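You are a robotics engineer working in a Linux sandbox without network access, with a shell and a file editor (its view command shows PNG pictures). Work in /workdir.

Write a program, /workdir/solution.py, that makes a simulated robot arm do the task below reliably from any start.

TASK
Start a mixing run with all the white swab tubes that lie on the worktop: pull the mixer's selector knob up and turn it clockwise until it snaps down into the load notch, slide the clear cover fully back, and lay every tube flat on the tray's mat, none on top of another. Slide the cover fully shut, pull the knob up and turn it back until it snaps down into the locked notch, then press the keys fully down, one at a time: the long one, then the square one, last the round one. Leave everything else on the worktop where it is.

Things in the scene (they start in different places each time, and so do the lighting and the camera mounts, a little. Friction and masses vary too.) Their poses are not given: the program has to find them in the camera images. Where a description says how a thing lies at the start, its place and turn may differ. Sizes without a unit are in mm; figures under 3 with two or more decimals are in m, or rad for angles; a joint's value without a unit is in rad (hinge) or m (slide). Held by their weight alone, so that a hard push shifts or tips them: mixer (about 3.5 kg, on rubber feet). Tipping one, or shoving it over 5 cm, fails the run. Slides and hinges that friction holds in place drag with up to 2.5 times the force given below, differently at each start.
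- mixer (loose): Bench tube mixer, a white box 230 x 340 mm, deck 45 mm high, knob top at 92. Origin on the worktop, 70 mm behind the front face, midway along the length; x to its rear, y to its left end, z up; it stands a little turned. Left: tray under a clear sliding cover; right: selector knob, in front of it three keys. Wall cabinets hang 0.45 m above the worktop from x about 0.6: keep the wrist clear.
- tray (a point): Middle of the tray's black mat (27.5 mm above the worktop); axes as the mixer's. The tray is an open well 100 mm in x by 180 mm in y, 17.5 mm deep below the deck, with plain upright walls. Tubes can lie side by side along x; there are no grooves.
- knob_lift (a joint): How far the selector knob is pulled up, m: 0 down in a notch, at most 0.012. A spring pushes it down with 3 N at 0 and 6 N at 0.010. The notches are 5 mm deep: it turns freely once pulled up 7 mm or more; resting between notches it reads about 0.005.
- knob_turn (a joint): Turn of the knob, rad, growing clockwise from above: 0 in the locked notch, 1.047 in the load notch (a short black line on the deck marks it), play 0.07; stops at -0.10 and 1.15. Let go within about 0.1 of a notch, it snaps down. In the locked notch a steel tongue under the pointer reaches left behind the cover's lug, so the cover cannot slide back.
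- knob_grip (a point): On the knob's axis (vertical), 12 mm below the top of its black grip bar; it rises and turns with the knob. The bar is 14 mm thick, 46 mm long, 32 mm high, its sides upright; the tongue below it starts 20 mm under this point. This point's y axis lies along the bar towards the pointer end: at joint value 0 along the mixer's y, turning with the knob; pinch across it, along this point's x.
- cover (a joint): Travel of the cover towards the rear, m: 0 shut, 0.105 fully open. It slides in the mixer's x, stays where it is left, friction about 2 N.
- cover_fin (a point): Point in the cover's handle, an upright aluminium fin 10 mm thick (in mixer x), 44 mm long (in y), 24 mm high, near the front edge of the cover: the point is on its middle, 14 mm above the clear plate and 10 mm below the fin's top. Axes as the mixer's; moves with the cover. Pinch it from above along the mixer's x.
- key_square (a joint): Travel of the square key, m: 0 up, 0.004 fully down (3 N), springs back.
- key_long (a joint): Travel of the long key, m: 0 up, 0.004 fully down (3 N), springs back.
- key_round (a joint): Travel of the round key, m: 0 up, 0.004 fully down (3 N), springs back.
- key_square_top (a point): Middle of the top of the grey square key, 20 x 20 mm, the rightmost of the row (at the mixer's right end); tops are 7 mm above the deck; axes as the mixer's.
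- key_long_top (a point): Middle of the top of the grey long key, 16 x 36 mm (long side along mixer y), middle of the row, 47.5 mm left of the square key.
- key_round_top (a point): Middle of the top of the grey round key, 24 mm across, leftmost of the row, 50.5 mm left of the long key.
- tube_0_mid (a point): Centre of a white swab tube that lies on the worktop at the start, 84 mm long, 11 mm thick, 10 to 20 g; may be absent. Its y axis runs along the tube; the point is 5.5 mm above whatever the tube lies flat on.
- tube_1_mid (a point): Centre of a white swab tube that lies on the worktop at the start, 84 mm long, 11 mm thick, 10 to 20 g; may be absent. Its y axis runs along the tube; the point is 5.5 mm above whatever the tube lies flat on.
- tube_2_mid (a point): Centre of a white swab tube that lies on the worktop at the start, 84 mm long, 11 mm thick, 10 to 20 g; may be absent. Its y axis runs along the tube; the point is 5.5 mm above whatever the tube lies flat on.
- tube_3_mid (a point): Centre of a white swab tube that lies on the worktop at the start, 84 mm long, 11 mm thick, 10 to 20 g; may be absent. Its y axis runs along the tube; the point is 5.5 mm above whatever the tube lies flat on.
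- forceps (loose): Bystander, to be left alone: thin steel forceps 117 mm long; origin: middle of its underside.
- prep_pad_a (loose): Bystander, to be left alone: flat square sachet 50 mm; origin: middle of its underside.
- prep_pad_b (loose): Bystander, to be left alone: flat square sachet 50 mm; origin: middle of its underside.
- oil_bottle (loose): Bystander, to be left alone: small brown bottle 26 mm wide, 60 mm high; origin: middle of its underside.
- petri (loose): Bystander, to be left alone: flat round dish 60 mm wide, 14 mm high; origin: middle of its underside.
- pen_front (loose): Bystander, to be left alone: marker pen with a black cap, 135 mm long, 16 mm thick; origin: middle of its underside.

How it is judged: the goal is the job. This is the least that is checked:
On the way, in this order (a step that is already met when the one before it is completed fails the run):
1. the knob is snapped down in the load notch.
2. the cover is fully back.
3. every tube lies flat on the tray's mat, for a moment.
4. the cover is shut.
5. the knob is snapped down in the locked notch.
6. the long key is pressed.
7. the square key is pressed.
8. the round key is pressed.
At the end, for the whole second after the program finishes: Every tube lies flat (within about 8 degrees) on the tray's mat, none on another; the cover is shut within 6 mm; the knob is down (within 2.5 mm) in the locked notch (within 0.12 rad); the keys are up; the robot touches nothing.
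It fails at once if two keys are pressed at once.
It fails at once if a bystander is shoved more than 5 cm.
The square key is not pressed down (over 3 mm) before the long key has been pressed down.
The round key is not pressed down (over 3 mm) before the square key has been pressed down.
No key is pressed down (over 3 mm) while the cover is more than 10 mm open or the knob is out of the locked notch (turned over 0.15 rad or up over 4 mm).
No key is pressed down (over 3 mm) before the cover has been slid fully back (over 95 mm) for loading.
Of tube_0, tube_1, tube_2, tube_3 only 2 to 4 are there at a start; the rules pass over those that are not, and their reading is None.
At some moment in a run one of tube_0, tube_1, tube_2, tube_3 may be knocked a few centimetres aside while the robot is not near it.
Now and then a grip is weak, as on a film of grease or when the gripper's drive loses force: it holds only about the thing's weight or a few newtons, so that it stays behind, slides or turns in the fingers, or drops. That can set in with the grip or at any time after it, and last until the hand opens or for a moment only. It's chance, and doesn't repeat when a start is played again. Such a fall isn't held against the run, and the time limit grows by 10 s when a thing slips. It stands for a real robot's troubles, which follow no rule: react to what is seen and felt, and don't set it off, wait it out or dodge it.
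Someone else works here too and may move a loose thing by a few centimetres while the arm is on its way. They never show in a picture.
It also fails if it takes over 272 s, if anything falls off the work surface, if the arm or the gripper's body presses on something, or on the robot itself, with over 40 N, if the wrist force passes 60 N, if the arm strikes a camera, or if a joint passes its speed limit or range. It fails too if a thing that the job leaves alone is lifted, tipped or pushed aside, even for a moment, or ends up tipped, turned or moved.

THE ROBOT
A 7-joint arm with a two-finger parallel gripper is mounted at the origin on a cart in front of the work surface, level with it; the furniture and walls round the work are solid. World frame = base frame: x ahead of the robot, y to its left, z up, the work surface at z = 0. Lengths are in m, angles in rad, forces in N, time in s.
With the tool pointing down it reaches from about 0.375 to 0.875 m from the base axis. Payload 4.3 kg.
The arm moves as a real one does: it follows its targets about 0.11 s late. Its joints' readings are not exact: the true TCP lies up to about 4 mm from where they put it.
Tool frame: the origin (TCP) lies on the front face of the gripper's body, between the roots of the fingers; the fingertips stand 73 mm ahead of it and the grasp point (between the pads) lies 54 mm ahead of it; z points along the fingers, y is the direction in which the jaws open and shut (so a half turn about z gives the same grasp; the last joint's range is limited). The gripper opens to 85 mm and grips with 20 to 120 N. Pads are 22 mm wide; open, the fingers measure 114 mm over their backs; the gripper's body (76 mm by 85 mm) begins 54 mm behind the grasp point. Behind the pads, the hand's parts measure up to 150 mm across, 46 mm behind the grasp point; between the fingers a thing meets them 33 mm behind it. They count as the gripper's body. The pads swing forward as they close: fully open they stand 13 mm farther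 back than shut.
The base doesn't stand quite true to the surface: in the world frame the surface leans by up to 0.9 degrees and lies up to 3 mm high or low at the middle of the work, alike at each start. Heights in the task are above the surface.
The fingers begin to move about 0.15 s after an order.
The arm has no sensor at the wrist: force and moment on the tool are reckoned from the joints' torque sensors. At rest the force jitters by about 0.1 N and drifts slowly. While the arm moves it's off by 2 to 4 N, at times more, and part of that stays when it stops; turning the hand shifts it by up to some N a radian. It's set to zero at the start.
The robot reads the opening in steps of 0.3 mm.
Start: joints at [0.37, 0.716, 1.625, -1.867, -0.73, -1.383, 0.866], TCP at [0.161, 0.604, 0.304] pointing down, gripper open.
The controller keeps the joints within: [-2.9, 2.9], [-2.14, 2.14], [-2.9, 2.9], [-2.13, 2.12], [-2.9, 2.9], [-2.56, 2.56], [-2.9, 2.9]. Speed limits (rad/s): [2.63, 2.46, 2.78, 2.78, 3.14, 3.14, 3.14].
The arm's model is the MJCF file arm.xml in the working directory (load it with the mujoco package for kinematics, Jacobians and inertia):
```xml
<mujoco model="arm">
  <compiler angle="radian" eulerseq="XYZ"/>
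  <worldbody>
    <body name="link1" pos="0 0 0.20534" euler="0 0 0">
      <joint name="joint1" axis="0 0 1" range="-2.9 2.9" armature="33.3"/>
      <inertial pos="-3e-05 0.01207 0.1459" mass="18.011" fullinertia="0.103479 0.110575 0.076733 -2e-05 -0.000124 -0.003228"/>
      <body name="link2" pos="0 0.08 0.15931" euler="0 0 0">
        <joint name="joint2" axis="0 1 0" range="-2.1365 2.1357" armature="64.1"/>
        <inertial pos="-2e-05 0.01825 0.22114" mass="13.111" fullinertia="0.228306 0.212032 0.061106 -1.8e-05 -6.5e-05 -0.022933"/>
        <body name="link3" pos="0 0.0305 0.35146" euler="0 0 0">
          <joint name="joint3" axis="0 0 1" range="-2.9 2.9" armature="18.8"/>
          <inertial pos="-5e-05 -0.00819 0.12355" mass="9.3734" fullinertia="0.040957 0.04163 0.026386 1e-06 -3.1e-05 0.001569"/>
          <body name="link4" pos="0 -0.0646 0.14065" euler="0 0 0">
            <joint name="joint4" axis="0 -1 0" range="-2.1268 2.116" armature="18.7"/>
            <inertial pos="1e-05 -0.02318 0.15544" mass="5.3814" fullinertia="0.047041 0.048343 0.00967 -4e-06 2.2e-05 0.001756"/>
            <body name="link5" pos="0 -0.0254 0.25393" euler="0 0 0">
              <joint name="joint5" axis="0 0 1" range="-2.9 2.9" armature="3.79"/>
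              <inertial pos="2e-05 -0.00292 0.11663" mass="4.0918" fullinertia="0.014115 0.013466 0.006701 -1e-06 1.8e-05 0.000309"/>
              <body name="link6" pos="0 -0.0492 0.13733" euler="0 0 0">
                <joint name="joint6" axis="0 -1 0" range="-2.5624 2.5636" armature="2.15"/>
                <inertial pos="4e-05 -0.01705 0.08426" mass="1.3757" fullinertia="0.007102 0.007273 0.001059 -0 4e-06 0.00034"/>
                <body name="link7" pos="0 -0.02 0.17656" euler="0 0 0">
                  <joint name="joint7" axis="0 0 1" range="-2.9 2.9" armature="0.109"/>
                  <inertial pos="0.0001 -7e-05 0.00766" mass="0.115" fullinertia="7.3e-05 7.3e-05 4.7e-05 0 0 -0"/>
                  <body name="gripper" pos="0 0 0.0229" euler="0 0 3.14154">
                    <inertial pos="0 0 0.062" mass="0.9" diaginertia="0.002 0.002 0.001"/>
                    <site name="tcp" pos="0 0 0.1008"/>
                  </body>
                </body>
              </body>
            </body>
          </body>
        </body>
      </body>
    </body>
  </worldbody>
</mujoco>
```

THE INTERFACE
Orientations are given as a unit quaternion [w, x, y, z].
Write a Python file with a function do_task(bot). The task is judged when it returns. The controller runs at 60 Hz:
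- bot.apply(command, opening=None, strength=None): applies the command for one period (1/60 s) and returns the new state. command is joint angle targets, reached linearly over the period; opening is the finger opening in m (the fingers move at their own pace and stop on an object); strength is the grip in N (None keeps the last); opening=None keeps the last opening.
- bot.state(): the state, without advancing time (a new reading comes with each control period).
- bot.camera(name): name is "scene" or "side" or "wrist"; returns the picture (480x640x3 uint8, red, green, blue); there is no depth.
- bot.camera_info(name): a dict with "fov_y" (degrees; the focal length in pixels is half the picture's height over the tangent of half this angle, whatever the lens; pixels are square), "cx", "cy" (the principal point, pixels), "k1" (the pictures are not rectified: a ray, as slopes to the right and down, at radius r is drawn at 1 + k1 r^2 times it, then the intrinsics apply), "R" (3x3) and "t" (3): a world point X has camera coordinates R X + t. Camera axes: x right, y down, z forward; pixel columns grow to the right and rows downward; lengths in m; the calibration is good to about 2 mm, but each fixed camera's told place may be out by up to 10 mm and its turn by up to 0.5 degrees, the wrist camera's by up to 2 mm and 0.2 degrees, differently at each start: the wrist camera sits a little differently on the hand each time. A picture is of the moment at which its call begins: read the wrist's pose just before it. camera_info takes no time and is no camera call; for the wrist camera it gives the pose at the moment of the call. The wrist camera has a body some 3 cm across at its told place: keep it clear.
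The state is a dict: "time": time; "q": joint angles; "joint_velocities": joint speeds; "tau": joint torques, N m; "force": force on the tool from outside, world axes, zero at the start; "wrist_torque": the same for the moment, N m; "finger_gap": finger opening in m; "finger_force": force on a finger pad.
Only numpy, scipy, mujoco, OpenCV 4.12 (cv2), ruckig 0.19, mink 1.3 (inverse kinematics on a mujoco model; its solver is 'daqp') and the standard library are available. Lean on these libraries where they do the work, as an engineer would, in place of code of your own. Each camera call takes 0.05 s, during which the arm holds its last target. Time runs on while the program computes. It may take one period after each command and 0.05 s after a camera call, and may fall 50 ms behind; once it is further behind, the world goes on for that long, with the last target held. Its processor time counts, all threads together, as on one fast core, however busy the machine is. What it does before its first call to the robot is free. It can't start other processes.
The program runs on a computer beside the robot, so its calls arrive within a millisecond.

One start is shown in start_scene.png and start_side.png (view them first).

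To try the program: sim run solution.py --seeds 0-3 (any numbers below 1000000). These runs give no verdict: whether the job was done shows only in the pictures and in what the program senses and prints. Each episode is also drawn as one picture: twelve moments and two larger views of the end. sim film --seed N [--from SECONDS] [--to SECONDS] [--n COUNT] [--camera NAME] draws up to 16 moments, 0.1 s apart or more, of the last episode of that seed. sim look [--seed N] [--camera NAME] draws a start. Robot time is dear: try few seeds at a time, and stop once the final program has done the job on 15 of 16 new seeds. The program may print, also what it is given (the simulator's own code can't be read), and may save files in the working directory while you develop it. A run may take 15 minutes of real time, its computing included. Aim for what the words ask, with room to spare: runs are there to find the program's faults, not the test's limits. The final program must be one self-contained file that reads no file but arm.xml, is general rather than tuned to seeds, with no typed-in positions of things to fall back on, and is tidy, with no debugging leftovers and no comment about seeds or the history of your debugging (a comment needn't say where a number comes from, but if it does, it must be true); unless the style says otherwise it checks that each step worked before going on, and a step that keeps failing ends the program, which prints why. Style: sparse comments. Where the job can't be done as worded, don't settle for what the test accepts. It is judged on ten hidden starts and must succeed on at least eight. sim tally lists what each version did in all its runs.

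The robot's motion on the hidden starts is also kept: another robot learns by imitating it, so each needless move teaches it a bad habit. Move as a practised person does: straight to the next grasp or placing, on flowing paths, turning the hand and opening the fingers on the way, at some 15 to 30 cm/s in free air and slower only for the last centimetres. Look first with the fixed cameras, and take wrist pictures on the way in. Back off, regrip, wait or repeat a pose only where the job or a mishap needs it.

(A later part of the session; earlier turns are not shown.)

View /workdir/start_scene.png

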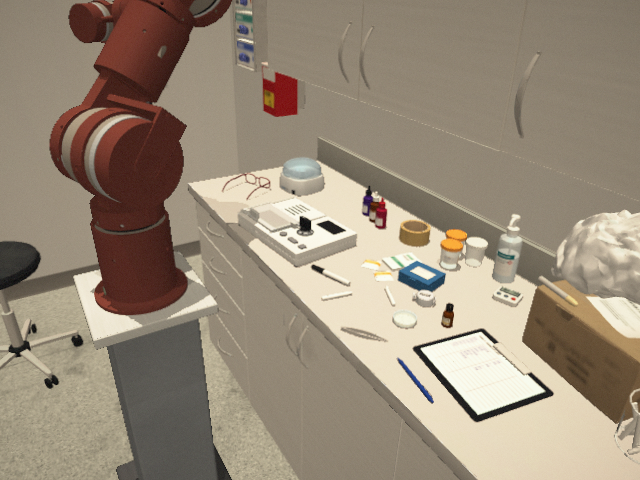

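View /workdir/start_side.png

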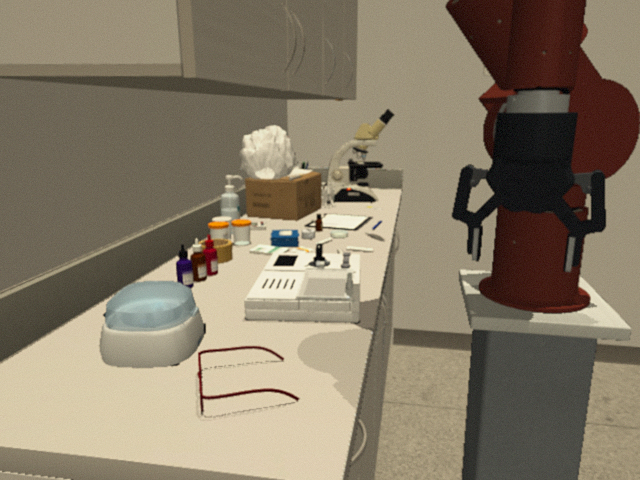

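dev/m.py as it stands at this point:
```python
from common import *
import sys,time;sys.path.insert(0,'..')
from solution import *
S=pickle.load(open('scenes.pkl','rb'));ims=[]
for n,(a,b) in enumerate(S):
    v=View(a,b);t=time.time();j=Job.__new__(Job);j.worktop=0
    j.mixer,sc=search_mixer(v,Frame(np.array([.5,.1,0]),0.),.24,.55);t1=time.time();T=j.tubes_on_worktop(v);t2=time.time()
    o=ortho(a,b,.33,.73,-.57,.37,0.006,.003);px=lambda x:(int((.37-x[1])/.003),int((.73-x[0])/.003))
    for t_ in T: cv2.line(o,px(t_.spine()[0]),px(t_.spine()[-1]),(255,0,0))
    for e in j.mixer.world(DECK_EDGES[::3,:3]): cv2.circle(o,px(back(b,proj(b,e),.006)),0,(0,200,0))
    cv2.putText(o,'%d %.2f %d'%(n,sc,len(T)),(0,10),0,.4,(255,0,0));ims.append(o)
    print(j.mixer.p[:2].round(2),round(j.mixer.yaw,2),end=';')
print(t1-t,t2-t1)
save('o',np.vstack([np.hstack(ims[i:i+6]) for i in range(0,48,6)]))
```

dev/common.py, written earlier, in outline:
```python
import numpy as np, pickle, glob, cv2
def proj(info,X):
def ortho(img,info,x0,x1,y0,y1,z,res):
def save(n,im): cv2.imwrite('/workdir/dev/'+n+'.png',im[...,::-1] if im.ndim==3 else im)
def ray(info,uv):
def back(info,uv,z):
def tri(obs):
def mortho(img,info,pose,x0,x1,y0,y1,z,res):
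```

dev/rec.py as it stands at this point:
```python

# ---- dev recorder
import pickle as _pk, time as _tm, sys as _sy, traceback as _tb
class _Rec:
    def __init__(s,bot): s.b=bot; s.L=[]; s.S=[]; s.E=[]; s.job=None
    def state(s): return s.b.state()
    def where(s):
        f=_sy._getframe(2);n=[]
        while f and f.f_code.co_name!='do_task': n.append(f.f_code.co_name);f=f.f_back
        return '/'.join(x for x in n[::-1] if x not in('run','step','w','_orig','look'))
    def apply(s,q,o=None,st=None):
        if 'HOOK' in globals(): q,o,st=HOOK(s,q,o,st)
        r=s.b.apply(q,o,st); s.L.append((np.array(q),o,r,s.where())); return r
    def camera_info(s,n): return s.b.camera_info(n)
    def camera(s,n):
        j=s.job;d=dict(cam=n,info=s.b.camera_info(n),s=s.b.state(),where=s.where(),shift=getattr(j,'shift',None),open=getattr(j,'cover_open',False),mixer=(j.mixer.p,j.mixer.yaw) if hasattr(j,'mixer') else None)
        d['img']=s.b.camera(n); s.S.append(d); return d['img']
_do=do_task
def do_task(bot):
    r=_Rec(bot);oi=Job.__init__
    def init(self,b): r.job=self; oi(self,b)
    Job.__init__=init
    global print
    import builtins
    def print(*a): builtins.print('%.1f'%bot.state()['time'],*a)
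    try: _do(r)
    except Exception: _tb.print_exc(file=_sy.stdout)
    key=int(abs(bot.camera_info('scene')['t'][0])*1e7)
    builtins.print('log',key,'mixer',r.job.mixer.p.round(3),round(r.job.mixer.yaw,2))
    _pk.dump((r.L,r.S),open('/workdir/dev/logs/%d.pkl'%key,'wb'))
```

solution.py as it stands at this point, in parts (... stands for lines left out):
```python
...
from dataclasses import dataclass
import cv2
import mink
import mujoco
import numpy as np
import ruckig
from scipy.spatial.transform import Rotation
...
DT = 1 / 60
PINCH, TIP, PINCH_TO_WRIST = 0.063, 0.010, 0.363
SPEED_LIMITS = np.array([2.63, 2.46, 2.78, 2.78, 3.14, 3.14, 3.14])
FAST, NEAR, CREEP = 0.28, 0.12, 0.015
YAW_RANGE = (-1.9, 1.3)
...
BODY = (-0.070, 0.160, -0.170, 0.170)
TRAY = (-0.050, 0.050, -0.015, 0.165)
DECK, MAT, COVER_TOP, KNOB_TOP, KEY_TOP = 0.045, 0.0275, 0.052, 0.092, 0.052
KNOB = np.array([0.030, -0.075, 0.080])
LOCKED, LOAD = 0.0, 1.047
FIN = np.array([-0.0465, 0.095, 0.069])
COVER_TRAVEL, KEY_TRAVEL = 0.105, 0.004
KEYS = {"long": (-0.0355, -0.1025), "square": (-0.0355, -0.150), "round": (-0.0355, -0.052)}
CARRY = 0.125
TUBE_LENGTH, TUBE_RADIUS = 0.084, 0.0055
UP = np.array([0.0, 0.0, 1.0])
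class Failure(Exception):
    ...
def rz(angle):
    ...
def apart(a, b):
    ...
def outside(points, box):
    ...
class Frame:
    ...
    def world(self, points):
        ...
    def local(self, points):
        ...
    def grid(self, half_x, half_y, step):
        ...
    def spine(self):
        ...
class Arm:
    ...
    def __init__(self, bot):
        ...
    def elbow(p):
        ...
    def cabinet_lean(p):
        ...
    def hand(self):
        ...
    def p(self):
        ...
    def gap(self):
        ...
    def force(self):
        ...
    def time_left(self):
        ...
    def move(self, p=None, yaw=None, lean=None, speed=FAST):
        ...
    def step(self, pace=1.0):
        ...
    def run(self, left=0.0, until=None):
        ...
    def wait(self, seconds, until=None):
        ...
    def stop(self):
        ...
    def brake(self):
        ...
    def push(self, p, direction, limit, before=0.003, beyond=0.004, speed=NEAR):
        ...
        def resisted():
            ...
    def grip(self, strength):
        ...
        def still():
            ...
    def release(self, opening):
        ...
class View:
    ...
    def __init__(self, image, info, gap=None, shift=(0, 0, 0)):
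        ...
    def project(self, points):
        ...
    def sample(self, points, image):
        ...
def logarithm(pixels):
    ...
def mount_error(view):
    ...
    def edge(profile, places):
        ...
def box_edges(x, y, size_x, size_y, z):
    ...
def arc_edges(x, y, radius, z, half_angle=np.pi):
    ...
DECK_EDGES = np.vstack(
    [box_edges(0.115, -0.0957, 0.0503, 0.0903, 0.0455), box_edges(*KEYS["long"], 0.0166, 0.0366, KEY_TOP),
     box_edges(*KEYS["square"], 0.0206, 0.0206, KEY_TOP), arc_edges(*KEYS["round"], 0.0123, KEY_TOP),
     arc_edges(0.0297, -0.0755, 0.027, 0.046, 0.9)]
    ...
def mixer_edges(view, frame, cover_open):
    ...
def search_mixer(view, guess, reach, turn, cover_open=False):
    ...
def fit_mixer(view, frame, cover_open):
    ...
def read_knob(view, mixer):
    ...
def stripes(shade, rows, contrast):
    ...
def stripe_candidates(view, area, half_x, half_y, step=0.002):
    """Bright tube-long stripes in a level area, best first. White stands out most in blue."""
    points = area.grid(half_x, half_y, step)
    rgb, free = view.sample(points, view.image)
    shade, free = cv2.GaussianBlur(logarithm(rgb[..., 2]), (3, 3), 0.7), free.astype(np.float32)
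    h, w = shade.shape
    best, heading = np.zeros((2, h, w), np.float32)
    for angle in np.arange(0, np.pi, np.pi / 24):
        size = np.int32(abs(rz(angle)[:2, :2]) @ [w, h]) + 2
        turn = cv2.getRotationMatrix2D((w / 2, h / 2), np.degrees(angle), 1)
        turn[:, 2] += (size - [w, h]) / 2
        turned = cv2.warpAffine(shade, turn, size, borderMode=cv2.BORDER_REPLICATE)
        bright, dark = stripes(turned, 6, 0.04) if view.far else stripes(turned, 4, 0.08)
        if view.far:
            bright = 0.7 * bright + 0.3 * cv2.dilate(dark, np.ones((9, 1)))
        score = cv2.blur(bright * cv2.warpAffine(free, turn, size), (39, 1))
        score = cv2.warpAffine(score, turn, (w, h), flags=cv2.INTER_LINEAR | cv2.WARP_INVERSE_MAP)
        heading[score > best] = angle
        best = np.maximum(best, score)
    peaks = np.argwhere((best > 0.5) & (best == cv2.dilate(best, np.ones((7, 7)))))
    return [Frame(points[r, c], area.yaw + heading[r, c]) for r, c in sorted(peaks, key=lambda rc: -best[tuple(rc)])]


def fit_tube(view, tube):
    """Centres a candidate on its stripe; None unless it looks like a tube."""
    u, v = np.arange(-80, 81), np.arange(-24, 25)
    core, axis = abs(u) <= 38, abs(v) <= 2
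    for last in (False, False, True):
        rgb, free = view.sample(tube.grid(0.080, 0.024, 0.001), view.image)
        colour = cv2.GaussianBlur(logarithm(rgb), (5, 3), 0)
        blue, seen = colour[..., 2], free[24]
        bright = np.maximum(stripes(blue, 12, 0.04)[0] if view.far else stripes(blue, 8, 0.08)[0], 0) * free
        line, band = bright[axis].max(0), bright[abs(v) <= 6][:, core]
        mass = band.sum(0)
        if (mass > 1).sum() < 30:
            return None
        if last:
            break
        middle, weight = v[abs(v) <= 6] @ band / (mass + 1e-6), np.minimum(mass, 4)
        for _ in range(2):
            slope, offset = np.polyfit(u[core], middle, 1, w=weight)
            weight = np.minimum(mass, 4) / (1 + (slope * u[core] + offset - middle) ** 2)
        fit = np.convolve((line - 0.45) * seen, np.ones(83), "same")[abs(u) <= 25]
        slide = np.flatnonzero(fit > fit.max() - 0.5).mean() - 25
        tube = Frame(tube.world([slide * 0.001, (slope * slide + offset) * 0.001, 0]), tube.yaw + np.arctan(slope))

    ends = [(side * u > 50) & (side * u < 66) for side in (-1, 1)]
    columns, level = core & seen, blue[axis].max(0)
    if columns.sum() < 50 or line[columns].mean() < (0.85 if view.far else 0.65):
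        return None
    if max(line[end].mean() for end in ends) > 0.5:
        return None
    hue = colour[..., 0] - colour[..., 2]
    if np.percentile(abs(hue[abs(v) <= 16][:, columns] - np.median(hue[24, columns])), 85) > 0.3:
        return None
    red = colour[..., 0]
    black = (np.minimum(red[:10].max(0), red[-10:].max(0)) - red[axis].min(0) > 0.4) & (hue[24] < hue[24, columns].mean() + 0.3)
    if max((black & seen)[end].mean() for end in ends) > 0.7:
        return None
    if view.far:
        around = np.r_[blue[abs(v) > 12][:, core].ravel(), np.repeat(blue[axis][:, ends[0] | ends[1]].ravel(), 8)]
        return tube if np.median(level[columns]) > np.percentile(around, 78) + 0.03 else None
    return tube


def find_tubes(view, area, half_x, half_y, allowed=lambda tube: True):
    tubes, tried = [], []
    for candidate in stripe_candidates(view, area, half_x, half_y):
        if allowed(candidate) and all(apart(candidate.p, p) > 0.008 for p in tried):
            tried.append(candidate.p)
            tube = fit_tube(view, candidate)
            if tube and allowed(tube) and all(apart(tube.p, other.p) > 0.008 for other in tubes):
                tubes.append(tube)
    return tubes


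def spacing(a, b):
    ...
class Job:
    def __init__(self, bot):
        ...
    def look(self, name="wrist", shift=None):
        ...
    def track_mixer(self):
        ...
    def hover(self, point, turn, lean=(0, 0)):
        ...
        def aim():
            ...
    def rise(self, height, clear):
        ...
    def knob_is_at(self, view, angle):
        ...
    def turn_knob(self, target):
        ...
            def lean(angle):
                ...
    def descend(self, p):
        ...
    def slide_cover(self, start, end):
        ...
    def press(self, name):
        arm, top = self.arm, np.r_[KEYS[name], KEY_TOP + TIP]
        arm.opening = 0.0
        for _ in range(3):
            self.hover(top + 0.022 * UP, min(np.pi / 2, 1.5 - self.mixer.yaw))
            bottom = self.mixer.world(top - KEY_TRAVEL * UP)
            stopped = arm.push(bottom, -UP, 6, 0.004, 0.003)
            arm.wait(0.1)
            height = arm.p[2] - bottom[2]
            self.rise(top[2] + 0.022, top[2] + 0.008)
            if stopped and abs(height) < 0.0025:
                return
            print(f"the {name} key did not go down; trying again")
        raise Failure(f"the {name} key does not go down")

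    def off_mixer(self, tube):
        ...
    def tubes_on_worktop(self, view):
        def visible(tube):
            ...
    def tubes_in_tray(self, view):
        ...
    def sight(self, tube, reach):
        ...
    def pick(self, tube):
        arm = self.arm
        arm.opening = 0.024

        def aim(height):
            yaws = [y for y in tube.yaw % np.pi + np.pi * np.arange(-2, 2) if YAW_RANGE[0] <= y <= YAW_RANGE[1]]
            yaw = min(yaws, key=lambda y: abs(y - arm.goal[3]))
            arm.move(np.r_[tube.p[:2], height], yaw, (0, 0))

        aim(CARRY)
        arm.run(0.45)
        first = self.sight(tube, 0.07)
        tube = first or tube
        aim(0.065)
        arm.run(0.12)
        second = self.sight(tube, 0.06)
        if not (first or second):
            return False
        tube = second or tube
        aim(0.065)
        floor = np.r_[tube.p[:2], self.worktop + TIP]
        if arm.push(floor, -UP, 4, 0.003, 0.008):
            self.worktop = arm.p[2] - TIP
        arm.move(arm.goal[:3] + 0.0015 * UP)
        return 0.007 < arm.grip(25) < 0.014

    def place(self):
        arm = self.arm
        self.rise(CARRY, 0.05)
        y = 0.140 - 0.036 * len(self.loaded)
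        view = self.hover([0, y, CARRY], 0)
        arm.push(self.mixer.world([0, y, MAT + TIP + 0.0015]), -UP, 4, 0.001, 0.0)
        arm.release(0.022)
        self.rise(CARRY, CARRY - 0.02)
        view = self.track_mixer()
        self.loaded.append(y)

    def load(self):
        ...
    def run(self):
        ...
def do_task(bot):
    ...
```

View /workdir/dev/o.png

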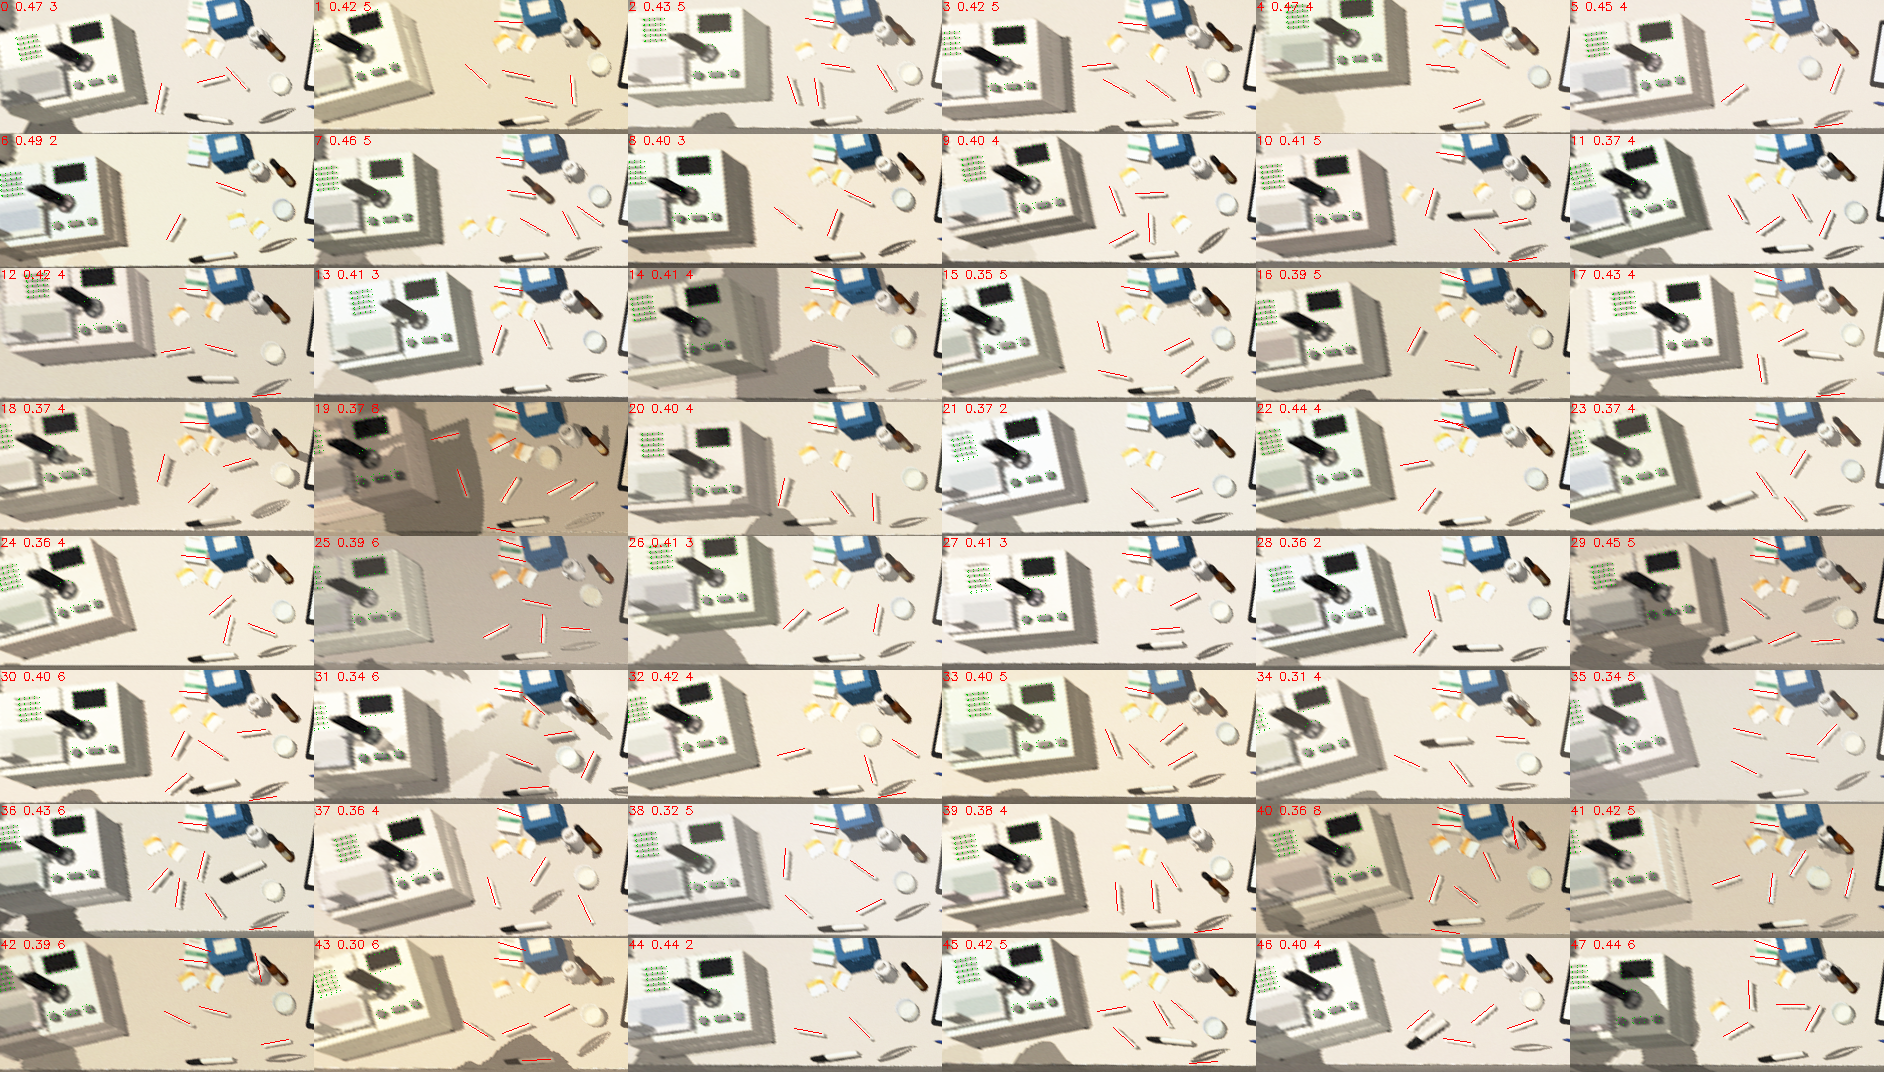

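```bash
cd /workdir && python - <<'E'
s=open('solution.py').read()
a=s.index("    hue = colour[..., 0] - colour[..., 2]");b=s.index("def find_tubes")
s=s[:a]+'''    red = colour[..., 0]
    hue = red - blue - np.median((red - blue)[24, columns])
    if (abs(hue) > 0.35)[:, abs(u) < 55].mean() > 0.1:
        return None
    darkest = red[axis].min(0)
    black = ((np.minimum(red[:10].max(0), red[-10:].max(0)) > darkest + (0.15 if view.far else 0.3))
             & (darkest < np.percentile(red[24, columns], 30) - 0.45) & (hue[24] < 0.3) & seen)
    if max(black[end].mean() for end in ends) > 0.6:
        return None
    if view.far:
        # Bare worktop, a little darker than the tube, shows beyond one end and along one side.
        top = np.median(level[columns])
        beyond = [top - np.percentile(level[end], 70) for end in ends]
        beside = [top - np.percentile(blue[side * v > 13][:, core], 70) for side in (-1, 1)]
        if not all(any(0.03 < lift < 0.4 for lift in lifts) for lifts in (beyond, beside)):
            return None
    return tube


'''+s[b:]
s=s.replace("(best > 0.5) &","(best > (0.6 if view.far else 0.5)) &")
open('solution.py','w').write(s)
E
cd dev; python m.py >/dev/null; ./go 0
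```

View /workdir/dev/o.png

```text
seed 0: stopped at 15.04 s: the force at the wrist passed 60 N (15.04 s, 0.32 s of it while the program computed)
  peaks (forces smoothed over 0.04 s; joint_speed as a share of its limit): {'wrist_N': 77.5, 'joint_speed': 0.45}
seed 0 drawn, picture: /workdir/pics/film_12_0.png
1 run
```

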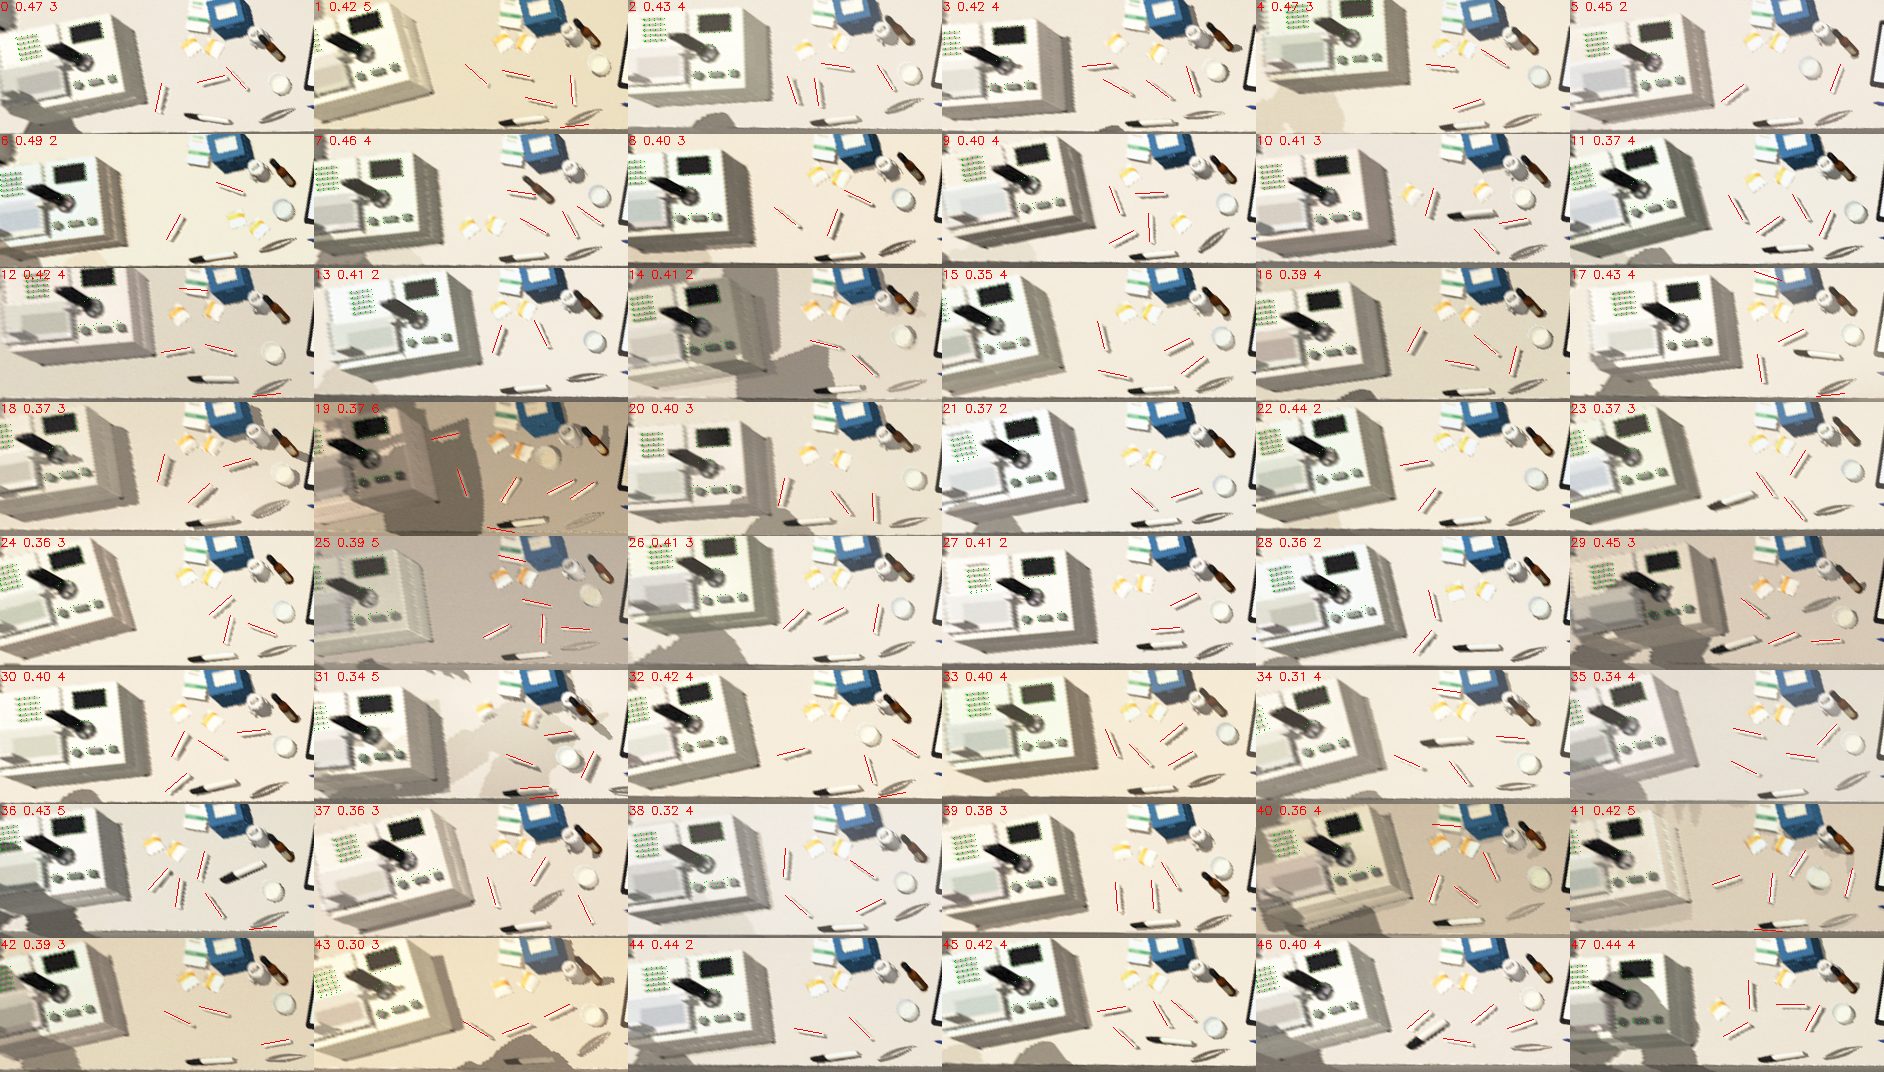

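```bash
cd /workdir && sim film --seed 0 --from 3 --to 15.04 --n 16; ls dev/logs
```

View /workdir/pics/film_12_0.png

```text
picture: /workdir/pics/part_0_0.png
```

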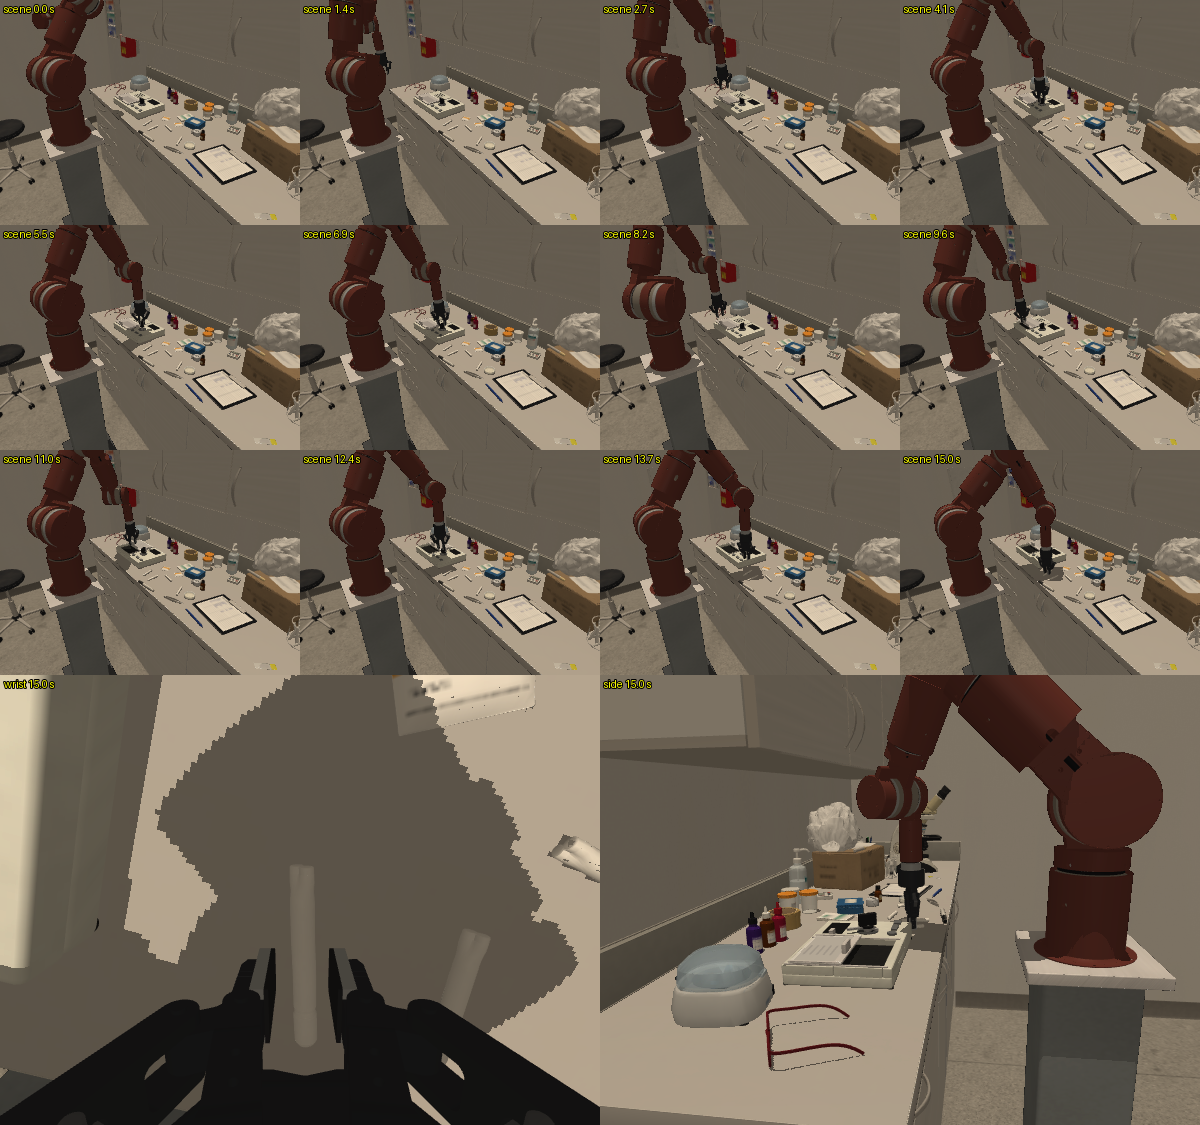

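```bash
cd /workdir && python - <<'E'
s=open('dev/rec.py').read()
s=s.replace("s.job=None\n","s.job=None; s.key=int(abs(bot.camera_info('scene')['t'][0])*1e7); s.f=open('/workdir/dev/logs/%d.pkl'%s.key,'wb',0)\n")
s=s.replace("s.L.append((np.array(q),o,r,s.where()))","s.f.write(_pk.dumps(('L',(np.array(q),o,r,s.where()))))").replace("s.S.append(d)","s.f.write(_pk.dumps(('S',d)))")
s=s.replace("    _pk.dump((r.L,r.S),open('/workdir/dev/logs/%d.pkl'%key,'wb'))\n","")
s=s.replace("    def print(*a): builtins.print('%.1f'%bot.state()['time'],*a)\n","    def print(*a): builtins.print('%.1f'%bot.state()['time'],*a,flush=True)\n    builtins.print('log',r.key,flush=True)\n").replace("builtins.print('log',key,'mixer'","builtins.print('mixer'")
open('dev/rec.py','w').write(s)
s=open('solution.py').read()
s=s.replace("arm.push(floor, -UP, 4, 0.003, 0.008)","arm.push(floor, -UP, 4, 0.010, 0.008)").replace("arm.push(self.mixer.world([0, y, MAT + TIP + 0.0015]), -UP, 4, 0.001, 0.0)","arm.push(self.mixer.world([0, y, MAT + TIP + 0.0015]), -UP, 4, 0.006, 0.0)").replace("6, 0.004, 0.003)","6, 0.006, 0.003)")
open('solution.py','w').write(s)
E
cat >> dev/common.py <<'E'
import os,sys,mujoco
sys.path.insert(0,'/workdir')
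def load(key=None):
    f='/workdir/dev/logs/%s.pkl'%key if key else max(glob.glob('/workdir/dev/logs/*.pkl'),key=os.path.getmtime)
    f=open(f,'rb');o={'L':[],'S':[]}
    while 1:
        try:k,v=pickle.load(f)
        except Exception:break
        o[k].append(v)
    return o['L'],o['S']
_m=mujoco.MjModel.from_xml_path('/workdir/arm.xml');_d=mujoco.MjData(_m)
def fk(q):
    _d.qpos[:]=q;mujoco.mj_kinematics(_m,_d);R=_d.site_xmat[0].reshape(3,3).copy();return _d.site_xpos[0]+.063*R[:,2],R
def mk(s):
    import solution as X
    return X.View(s['img'],s['info'],s['s']['finger_gap'] if s['cam']=='wrist' else None,s['shift'] if s['cam']=='wrist' and s['shift'] is not None else (0,0,0))
E
cat > dev/tr.py <<'E'
from common import *
L,S=load(sys.argv[1]);a,b,n=map(float,sys.argv[2:5]);np.set_printoptions(suppress=True,linewidth=200,floatmode='fixed',precision=1,sign=' ')
for q,o,s,w in [l for l in L if a<=l[2]['time']<=b][::int(n)]:
    p=fk(s['q'])[0];print('%.2f'%s['time'],p*1e3,(fk(q)[0]-p)*1e3,'F',s['force'],'Tz %.2f g %.1f ff %.0f'%(s['wrist_torque'][2],s['finger_gap']*1e3,s['finger_force']),w[-26:])
E
cat > dev/sheet.py <<'E'
from common import *
L,S=load(sys.argv[1]);a,b=(map(float,sys.argv[2:4]) if len(sys.argv)>2 else (0,999))
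S=[s for s in S if a<=s['s']['time']<=b];n=3 if len(S)<=9 else 4 if len(S)<=16 else 6;w=1920//n;T=[]
for s in S:
    t=cv2.resize(np.clip(s['img']*(1.3 if s['cam']=='wrist' else 1.),0,255).astype(np.uint8),(w,w*3//4),interpolation=cv2.INTER_AREA);cv2.putText(t,'%.1f %s'%(s['s']['time'],s['where'][-32:]),(2,w*3//4-6),0,.45,(255,255,0));T.append(t)
T+=[T[0]*0]*(-len(T)%n);save('o',np.vstack([np.hstack(T[i:i+n]) for i in range(0,len(T),n)]))
E
dev/go 0
```

```text
seed 0: stopped at 15.52 s: the force at the wrist passed 60 N (15.52 s, 0.32 s of it while the program computed)
  peaks (forces smoothed over 0.04 s; joint_speed as a share of its limit): {'wrist_N': 61.45, 'joint_speed': 0.45}
  printed:
    log 4702155
seed 0 drawn, picture: /workdir/pics/film_13_0.png
1 run
```

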